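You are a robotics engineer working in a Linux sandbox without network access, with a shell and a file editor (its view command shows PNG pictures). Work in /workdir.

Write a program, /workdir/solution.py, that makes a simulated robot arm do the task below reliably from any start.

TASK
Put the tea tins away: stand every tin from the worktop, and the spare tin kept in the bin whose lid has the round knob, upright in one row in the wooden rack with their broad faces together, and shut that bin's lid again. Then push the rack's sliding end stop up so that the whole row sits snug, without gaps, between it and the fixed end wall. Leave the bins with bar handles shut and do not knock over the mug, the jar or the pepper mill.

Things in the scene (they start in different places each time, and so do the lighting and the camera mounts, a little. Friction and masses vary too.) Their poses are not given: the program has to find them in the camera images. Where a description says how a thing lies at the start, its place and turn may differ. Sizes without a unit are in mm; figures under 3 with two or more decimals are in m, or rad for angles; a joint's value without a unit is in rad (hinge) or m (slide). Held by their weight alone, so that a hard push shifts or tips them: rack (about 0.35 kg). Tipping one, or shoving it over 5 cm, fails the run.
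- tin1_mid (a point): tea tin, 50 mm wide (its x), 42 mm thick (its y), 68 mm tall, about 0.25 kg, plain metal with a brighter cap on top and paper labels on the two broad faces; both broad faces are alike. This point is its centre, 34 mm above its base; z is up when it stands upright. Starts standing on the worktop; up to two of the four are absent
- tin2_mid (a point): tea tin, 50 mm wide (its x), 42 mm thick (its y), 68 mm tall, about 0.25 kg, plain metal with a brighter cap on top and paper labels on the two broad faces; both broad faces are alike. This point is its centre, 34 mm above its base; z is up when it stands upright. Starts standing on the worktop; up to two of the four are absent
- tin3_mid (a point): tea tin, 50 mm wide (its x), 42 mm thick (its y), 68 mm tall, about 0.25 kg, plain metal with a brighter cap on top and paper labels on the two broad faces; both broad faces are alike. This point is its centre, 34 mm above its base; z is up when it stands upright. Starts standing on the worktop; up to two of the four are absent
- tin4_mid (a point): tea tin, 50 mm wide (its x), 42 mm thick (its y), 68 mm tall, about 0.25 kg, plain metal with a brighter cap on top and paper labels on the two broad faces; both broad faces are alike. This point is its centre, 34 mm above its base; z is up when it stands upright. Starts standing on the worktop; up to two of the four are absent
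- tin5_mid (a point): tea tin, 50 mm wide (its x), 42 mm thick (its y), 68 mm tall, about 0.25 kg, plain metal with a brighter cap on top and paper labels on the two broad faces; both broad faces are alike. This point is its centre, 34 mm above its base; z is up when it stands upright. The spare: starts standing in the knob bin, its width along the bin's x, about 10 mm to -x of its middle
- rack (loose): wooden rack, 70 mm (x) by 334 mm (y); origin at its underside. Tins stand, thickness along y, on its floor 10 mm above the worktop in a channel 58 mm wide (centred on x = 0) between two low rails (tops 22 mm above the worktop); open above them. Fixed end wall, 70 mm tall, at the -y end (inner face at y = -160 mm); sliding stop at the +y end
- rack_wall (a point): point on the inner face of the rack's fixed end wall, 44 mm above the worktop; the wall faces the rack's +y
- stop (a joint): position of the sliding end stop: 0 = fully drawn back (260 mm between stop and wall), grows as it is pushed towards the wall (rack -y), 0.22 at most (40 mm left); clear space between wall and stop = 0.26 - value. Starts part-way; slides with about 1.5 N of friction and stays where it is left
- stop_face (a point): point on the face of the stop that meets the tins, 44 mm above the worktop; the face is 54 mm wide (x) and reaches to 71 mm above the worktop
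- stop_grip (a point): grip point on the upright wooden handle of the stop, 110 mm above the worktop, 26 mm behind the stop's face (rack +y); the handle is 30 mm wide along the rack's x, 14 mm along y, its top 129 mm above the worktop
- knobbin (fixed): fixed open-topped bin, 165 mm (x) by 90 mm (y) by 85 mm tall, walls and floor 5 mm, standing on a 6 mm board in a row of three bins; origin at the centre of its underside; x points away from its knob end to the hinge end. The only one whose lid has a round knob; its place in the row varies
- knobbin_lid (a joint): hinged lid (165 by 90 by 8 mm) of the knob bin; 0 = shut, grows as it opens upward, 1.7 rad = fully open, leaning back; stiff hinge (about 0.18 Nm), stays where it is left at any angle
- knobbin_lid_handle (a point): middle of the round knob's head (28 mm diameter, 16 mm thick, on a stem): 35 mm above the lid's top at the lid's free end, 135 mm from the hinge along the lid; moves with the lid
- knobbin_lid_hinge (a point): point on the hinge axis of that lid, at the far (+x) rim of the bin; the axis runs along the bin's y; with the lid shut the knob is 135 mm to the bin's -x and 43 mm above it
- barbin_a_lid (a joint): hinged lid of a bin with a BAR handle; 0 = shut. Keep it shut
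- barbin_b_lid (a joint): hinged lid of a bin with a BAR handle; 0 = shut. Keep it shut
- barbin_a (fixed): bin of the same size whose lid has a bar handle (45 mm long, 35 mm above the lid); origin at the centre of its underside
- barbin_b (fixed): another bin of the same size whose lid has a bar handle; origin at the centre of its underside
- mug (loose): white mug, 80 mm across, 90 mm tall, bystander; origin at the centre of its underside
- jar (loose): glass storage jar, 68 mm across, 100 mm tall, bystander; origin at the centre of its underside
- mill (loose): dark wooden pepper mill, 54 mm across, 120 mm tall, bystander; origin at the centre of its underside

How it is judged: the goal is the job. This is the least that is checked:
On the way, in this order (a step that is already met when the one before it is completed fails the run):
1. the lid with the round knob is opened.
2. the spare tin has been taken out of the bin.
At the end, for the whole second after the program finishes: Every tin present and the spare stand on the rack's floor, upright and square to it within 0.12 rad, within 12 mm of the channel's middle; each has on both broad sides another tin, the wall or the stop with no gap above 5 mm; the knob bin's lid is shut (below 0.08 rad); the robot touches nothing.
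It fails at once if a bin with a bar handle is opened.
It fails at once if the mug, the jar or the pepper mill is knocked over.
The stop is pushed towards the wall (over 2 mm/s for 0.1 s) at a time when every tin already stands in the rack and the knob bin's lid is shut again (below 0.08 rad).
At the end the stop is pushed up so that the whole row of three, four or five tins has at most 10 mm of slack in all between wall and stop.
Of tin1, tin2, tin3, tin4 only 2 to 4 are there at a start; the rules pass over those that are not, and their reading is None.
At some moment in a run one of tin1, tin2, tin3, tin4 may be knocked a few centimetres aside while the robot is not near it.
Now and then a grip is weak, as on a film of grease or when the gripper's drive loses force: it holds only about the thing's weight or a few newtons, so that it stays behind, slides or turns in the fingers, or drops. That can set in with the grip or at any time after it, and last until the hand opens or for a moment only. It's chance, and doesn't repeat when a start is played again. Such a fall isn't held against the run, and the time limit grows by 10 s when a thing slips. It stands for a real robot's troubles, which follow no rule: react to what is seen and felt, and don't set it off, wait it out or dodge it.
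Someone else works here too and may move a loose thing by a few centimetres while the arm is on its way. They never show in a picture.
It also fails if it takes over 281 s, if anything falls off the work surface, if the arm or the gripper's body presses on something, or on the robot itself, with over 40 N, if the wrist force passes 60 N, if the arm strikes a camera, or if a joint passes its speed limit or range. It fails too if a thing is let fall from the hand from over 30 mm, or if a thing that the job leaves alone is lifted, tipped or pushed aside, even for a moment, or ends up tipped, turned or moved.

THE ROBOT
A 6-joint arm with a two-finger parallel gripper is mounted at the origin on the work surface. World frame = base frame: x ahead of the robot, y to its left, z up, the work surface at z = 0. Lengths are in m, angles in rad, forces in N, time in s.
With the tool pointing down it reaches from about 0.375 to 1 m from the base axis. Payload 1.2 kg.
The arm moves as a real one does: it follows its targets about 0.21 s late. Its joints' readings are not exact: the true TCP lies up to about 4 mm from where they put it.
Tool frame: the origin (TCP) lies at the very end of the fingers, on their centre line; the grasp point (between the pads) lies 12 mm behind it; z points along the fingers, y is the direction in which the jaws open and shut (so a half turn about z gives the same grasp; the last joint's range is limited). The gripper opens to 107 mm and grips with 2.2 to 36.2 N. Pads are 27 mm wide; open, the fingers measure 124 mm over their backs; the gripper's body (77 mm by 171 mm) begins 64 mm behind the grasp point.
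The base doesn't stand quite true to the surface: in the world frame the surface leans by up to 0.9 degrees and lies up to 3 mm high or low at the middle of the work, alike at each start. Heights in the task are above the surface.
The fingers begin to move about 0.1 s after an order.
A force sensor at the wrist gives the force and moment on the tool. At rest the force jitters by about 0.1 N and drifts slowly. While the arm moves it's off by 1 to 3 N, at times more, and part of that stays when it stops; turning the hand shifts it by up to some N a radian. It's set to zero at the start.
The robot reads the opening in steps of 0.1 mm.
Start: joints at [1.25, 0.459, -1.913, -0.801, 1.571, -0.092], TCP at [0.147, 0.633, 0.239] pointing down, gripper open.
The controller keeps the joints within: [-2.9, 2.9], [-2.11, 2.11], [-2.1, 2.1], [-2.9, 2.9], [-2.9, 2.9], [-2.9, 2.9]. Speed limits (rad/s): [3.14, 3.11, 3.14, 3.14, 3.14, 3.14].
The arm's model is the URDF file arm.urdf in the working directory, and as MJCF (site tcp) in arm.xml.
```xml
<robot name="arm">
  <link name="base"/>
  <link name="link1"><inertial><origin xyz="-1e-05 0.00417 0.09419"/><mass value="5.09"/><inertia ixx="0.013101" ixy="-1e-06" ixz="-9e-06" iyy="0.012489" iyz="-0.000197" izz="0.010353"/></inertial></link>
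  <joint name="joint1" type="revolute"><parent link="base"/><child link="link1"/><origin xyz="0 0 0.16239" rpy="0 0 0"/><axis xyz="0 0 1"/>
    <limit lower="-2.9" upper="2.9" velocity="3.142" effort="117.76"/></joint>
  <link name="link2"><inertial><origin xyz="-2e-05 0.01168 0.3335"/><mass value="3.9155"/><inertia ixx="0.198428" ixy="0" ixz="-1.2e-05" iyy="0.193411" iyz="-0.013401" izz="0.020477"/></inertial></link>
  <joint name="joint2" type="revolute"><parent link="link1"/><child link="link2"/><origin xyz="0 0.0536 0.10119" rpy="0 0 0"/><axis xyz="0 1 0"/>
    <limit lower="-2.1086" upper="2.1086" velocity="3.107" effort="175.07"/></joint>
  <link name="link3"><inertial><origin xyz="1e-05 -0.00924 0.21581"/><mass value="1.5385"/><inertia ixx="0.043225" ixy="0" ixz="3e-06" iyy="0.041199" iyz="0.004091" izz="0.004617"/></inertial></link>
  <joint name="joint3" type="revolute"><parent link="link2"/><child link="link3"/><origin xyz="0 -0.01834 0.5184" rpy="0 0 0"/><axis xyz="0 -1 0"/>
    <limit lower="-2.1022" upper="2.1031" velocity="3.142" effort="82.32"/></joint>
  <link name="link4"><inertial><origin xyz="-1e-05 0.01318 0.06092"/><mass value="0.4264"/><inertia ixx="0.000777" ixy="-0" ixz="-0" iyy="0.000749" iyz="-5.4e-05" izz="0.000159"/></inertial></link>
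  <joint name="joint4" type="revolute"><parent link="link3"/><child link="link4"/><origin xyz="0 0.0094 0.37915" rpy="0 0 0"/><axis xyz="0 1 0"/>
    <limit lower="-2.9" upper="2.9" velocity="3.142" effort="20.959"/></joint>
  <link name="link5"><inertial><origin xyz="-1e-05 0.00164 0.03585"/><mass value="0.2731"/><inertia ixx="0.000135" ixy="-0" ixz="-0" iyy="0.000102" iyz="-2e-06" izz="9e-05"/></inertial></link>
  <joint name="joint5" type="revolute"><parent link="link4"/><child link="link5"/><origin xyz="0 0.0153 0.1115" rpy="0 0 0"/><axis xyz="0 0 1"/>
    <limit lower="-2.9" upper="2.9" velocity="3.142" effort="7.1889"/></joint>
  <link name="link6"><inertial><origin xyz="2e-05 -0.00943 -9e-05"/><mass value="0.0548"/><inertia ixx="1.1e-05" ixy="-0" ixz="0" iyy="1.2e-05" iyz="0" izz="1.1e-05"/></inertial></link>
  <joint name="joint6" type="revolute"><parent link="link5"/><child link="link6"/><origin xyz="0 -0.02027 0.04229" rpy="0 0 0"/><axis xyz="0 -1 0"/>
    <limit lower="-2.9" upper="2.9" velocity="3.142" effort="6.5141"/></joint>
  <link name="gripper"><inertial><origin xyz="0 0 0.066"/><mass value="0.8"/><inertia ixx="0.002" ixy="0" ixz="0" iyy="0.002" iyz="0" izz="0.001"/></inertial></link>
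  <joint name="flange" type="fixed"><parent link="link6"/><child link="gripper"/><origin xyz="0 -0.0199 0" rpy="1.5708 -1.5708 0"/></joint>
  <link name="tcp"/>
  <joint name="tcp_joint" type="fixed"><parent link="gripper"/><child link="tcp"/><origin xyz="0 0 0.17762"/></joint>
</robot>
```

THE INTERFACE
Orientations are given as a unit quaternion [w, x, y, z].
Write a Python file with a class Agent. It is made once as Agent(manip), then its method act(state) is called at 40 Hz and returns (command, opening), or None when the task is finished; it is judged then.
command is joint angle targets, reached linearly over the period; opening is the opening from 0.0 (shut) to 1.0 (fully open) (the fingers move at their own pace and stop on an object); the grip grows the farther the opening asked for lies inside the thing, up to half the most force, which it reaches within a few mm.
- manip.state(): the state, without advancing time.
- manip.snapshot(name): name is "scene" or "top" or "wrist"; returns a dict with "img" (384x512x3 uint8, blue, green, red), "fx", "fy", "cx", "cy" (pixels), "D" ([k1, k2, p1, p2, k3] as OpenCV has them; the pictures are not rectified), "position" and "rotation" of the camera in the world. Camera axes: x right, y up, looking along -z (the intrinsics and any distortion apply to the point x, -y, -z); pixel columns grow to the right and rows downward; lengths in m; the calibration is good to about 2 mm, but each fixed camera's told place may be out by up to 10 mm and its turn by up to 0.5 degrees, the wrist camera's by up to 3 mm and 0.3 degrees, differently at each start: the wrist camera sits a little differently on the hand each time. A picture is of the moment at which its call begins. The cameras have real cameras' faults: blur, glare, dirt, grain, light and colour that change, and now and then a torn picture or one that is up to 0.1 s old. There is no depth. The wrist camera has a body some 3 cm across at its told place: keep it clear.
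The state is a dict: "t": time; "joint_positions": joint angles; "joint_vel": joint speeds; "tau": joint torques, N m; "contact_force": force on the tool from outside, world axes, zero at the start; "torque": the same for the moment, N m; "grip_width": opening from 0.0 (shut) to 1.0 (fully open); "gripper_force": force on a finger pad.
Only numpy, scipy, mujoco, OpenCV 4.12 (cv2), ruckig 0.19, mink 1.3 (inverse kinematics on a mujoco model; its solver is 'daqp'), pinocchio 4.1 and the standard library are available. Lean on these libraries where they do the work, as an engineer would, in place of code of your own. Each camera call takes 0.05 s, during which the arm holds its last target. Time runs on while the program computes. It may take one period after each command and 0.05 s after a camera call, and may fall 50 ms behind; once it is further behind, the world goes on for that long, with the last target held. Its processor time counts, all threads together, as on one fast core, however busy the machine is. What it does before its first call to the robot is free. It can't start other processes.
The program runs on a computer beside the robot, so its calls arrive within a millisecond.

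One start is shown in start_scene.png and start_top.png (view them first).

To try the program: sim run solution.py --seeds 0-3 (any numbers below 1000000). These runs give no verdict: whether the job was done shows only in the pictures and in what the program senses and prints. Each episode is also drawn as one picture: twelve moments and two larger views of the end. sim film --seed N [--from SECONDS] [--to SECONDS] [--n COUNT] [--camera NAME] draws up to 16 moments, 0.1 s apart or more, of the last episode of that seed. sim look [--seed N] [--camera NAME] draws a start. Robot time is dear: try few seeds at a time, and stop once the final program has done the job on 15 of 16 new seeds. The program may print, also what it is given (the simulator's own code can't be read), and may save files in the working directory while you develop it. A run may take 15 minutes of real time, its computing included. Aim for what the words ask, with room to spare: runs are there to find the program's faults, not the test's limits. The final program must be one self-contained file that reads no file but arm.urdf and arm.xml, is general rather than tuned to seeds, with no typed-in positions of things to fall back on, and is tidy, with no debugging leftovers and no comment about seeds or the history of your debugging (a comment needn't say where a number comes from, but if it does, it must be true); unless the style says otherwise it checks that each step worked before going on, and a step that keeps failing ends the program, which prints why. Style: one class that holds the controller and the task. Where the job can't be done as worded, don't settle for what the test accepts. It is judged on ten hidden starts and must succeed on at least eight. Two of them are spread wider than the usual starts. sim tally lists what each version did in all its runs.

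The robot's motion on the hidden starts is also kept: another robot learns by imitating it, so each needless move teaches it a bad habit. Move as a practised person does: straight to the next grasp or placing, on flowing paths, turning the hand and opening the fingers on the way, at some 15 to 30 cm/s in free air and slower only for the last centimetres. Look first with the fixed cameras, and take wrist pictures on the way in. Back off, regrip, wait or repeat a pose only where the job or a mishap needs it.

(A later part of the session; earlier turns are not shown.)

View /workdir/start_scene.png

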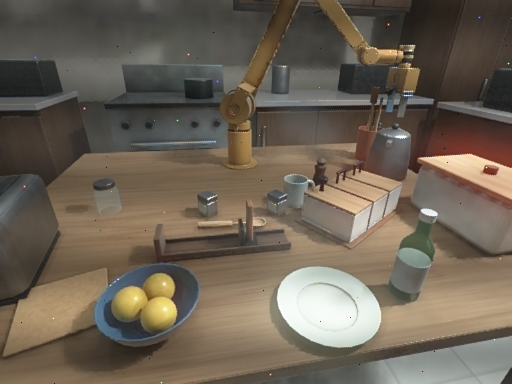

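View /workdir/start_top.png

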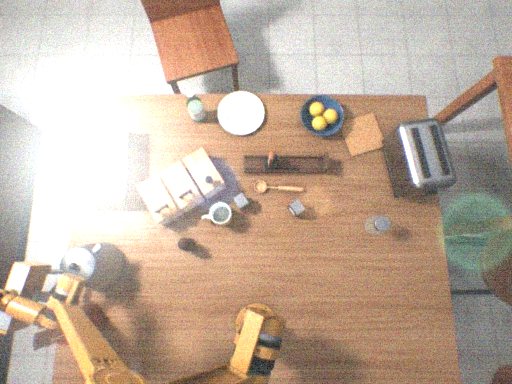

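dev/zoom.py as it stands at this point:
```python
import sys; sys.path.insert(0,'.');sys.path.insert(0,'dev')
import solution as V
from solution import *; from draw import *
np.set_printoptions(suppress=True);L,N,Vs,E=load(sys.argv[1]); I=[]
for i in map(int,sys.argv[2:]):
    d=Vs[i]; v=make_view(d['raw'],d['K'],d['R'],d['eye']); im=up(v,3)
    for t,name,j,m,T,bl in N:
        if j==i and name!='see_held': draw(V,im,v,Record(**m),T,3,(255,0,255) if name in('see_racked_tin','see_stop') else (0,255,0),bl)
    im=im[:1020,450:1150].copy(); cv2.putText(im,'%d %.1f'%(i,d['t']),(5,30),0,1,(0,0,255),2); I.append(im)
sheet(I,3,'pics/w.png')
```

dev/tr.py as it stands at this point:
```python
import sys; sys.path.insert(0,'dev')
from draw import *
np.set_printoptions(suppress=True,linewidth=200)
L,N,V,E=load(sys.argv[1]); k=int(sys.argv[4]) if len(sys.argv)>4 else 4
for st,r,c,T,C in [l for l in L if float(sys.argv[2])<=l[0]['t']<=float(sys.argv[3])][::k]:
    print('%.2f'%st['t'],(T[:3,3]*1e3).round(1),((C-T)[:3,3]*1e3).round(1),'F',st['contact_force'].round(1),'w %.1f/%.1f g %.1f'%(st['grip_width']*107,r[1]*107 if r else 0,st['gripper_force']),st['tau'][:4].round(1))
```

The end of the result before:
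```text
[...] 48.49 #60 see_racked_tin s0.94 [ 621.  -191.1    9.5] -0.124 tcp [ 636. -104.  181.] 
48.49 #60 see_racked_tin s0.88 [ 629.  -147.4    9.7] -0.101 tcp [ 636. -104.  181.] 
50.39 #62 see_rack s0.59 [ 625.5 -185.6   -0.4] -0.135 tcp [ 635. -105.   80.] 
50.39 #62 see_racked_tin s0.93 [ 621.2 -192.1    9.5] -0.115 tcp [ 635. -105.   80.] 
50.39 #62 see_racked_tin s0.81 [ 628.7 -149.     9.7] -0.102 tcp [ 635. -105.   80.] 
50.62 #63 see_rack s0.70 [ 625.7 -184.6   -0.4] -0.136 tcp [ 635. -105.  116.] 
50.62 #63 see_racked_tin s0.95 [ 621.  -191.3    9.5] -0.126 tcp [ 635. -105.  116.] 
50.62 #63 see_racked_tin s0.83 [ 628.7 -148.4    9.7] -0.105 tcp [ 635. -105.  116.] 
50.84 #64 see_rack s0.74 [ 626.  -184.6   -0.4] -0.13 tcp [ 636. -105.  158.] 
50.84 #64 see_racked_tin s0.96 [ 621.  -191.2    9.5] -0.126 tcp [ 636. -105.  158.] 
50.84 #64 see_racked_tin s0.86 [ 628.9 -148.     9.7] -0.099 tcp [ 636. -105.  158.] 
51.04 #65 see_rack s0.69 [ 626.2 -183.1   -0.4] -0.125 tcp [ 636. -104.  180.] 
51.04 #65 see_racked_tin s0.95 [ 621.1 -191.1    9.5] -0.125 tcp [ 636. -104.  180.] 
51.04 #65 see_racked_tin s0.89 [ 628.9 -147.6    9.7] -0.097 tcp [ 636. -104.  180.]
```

```bash
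cd /workdir; export OPENBLAS_NUM_THREADS=1; python dev/zoom.py 0 39 41 44 55 57 62; python dev/tr.py 0 46.6 47.9 3;python dev/tr.py 0 35.2 36.0 3
```

View /workdir/pics/w.png

```text
46.62 [ 637.2 -101.6  122.8] [ -0.4  -0.1 -21.2] F [-1.  -8.8 -2.3] w 50.0/40.0 g 18.1 [ -1.2 -27.9   5.7   2. ]
46.69 [ 637.1 -101.7  115.9] [ -0.4  -0.1 -21.8] F [-1.5 -8.2 -2.3] w 50.0/40.0 g 18.1 [ -1.2 -29.    5.8   2. ]
46.77 [ 636.9 -101.7  108.5] [ -0.3  -0.2 -21.8] F [-1.6 -8.1 -1.9] w 50.0/40.0 g 18.1 [ -1.2 -29.9   5.8   2. ]
46.84 [ 636.8 -101.7  101. ] [ -0.3  -0.9 -21. ] F [-1.2 -7.9 -2.5] w 50.0/40.0 g 18.1 [ -1.3 -30.2   5.8   2. ]
46.92 [ 636.7 -101.8   93.6] [ -0.4  -2.  -19.3] F [-1.1 -7.6 -2.2] w 50.0/40.0 g 18.1 [ -1.6 -30.6   5.8   2.1]
46.99 [ 636.6 -102.2   86.6] [ -0.5  -2.6 -16.7] F [-1.2 -8.1 -2.9] w 50.0/40.0 g 18.1 [ -1.8 -31.3   5.8   2.1]
47.07 [ 636.4 -102.9   80.2] [ -0.3  -2.2 -13.8] F [-1.6 -8.5 -2.4] w 50.0/40.0 g 18.1 [ -1.4 -32.    5.8   2.1]
47.14 [ 636.2 -103.9   74.8] [ -0.1  -1.2 -11.1] F [-1.4 -8.4 -2.2] w 50.0/40.0 g 18.1 [ -0.9 -32.4   5.7   2.1]
47.22 [ 636.1 -104.6   70.5] [-0.  -0.5 -9.4] F [-0.9 -8.2 -3.1] w 50.0/40.0 g 18.1 [ -0.8 -32.2   5.7   2.1]
47.29 [ 636.  -104.7   67.7] [-0.  0.  0.] F [-0.5 -8.3 12.6] w 50.0/40.0 g 18.1 [ -1.4 -27.8   4.4   0.8]
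47.42 [ 635.7 -104.9   67.2] [0.2 0.2 0.6] F [-4.8 -7.6 19.4] w 50.0/40.0 g 18.1 [ -1.1 -20.6   3.6  -1.2]
47.49 [ 635.8 -104.9   67.3] [0.2 0.2 2. ] F [-4.4 -7.9 11. ] w 50.0/40.0 g 18.1 [ -0.7 -27.4   4.2  -0.4]
47.57 [ 635.7 -104.9   67.5] [0.2 0.1 6.3] F [-3.2 -7.7  4.6] w 50.0/40.0 g 18.1 [ -0.6 -31.4   5.1   0.6]
47.64 [ 635.8 -104.9   67.8] [ 0.2  0.2 14.2] F [-1.3 -8.4 -1.8] w 50.0/40.0 g 18.1 [ -0.4 -36.8   5.7   1.9]
47.72 [ 635.9 -104.9   69.4] [ 0.1  0.2 24.2] F [-1.1 -8.1 -3.3] w 50.0/40.0 g 18.1 [ -0.2 -41.8   6.5   2.9]
47.79 [ 635.2 -104.8   74.6] [ 0.8  0.  33.1] F [-1.1 -8.3 -3.4] w 50.0/40.0 g 18.1 [  0.1 -42.8   7.9   2.7]
35.22 [ 629.8 -146.6   99.8] [  0.   -1.3 -20.7] F [-1.3 -8.6 -2.3] w 50.0/40.0 g 18.1 [ -1.3 -30.5   5.9   2. ]
35.29 [ 629.9 -146.7   92.4] [ -0.1  -2.4 -18.6] F [-1.8 -8.4 -2. ] w 50.0/40.0 g 18.1 [ -1.7 -31.    5.9   2.1]
35.37 [ 629.9 -147.3   85.6] [ -0.2  -2.7 -15.8] F [-0.8 -8.2 -1.9] w 50.0/40.0 g 18.1 [ -1.7 -31.7   5.8   2.1]
35.44 [ 629.8 -148.2   79.5] [ -0.1  -1.9 -12.8] F [-1.5 -8.8 -2.6] w 50.0/40.0 g 18.1 [ -1.3 -32.4   5.8   2.1]
35.52 [ 629.7 -149.1   74.4] [  0.   -1.  -10.4] F [-1.2 -8.6 -2.4] w 50.0/40.0 g 18.1 [ -0.8 -32.7   5.7   2.1]
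35.59 [ 629.6 -149.7   70.4] [ 0.  -0.4 -9. ] F [-1.1 -8.9 -2.5] w 50.0/40.0 g 18.1 [ -0.8 -32.3   5.7   2.1]
35.67 [ 629.6 -150.    67.1] [ 0.  -0.1 -8.4] F [-1.  -9.   0.9] w 50.0/40.0 g 18.1 [ -1.  -31.6   5.6   2. ]
35.79 [ 629.6 -150.1   63. ] [0.  0.2 3.7] F [-2.5 -7.9 -1.7] w 50.0/40.0 g 18.1 [ -1.1 -31.7   6.3   1.7]
35.87 [ 629.5 -150.1   61.4] [0.1 0.1 6.2] F [-1.4 -8.3 -2.9] w 50.0/40.0 g 18.1 [ -0.9 -39.1   6.2   2.6]
35.94 [ 629.3 -150.1   62.5] [0.2 0.1 8.5] F [-1.3 -8.6 -2.5] w 50.0/40.0 g 18.1 [ -0.8 -38.1   6.4   2.6]
```

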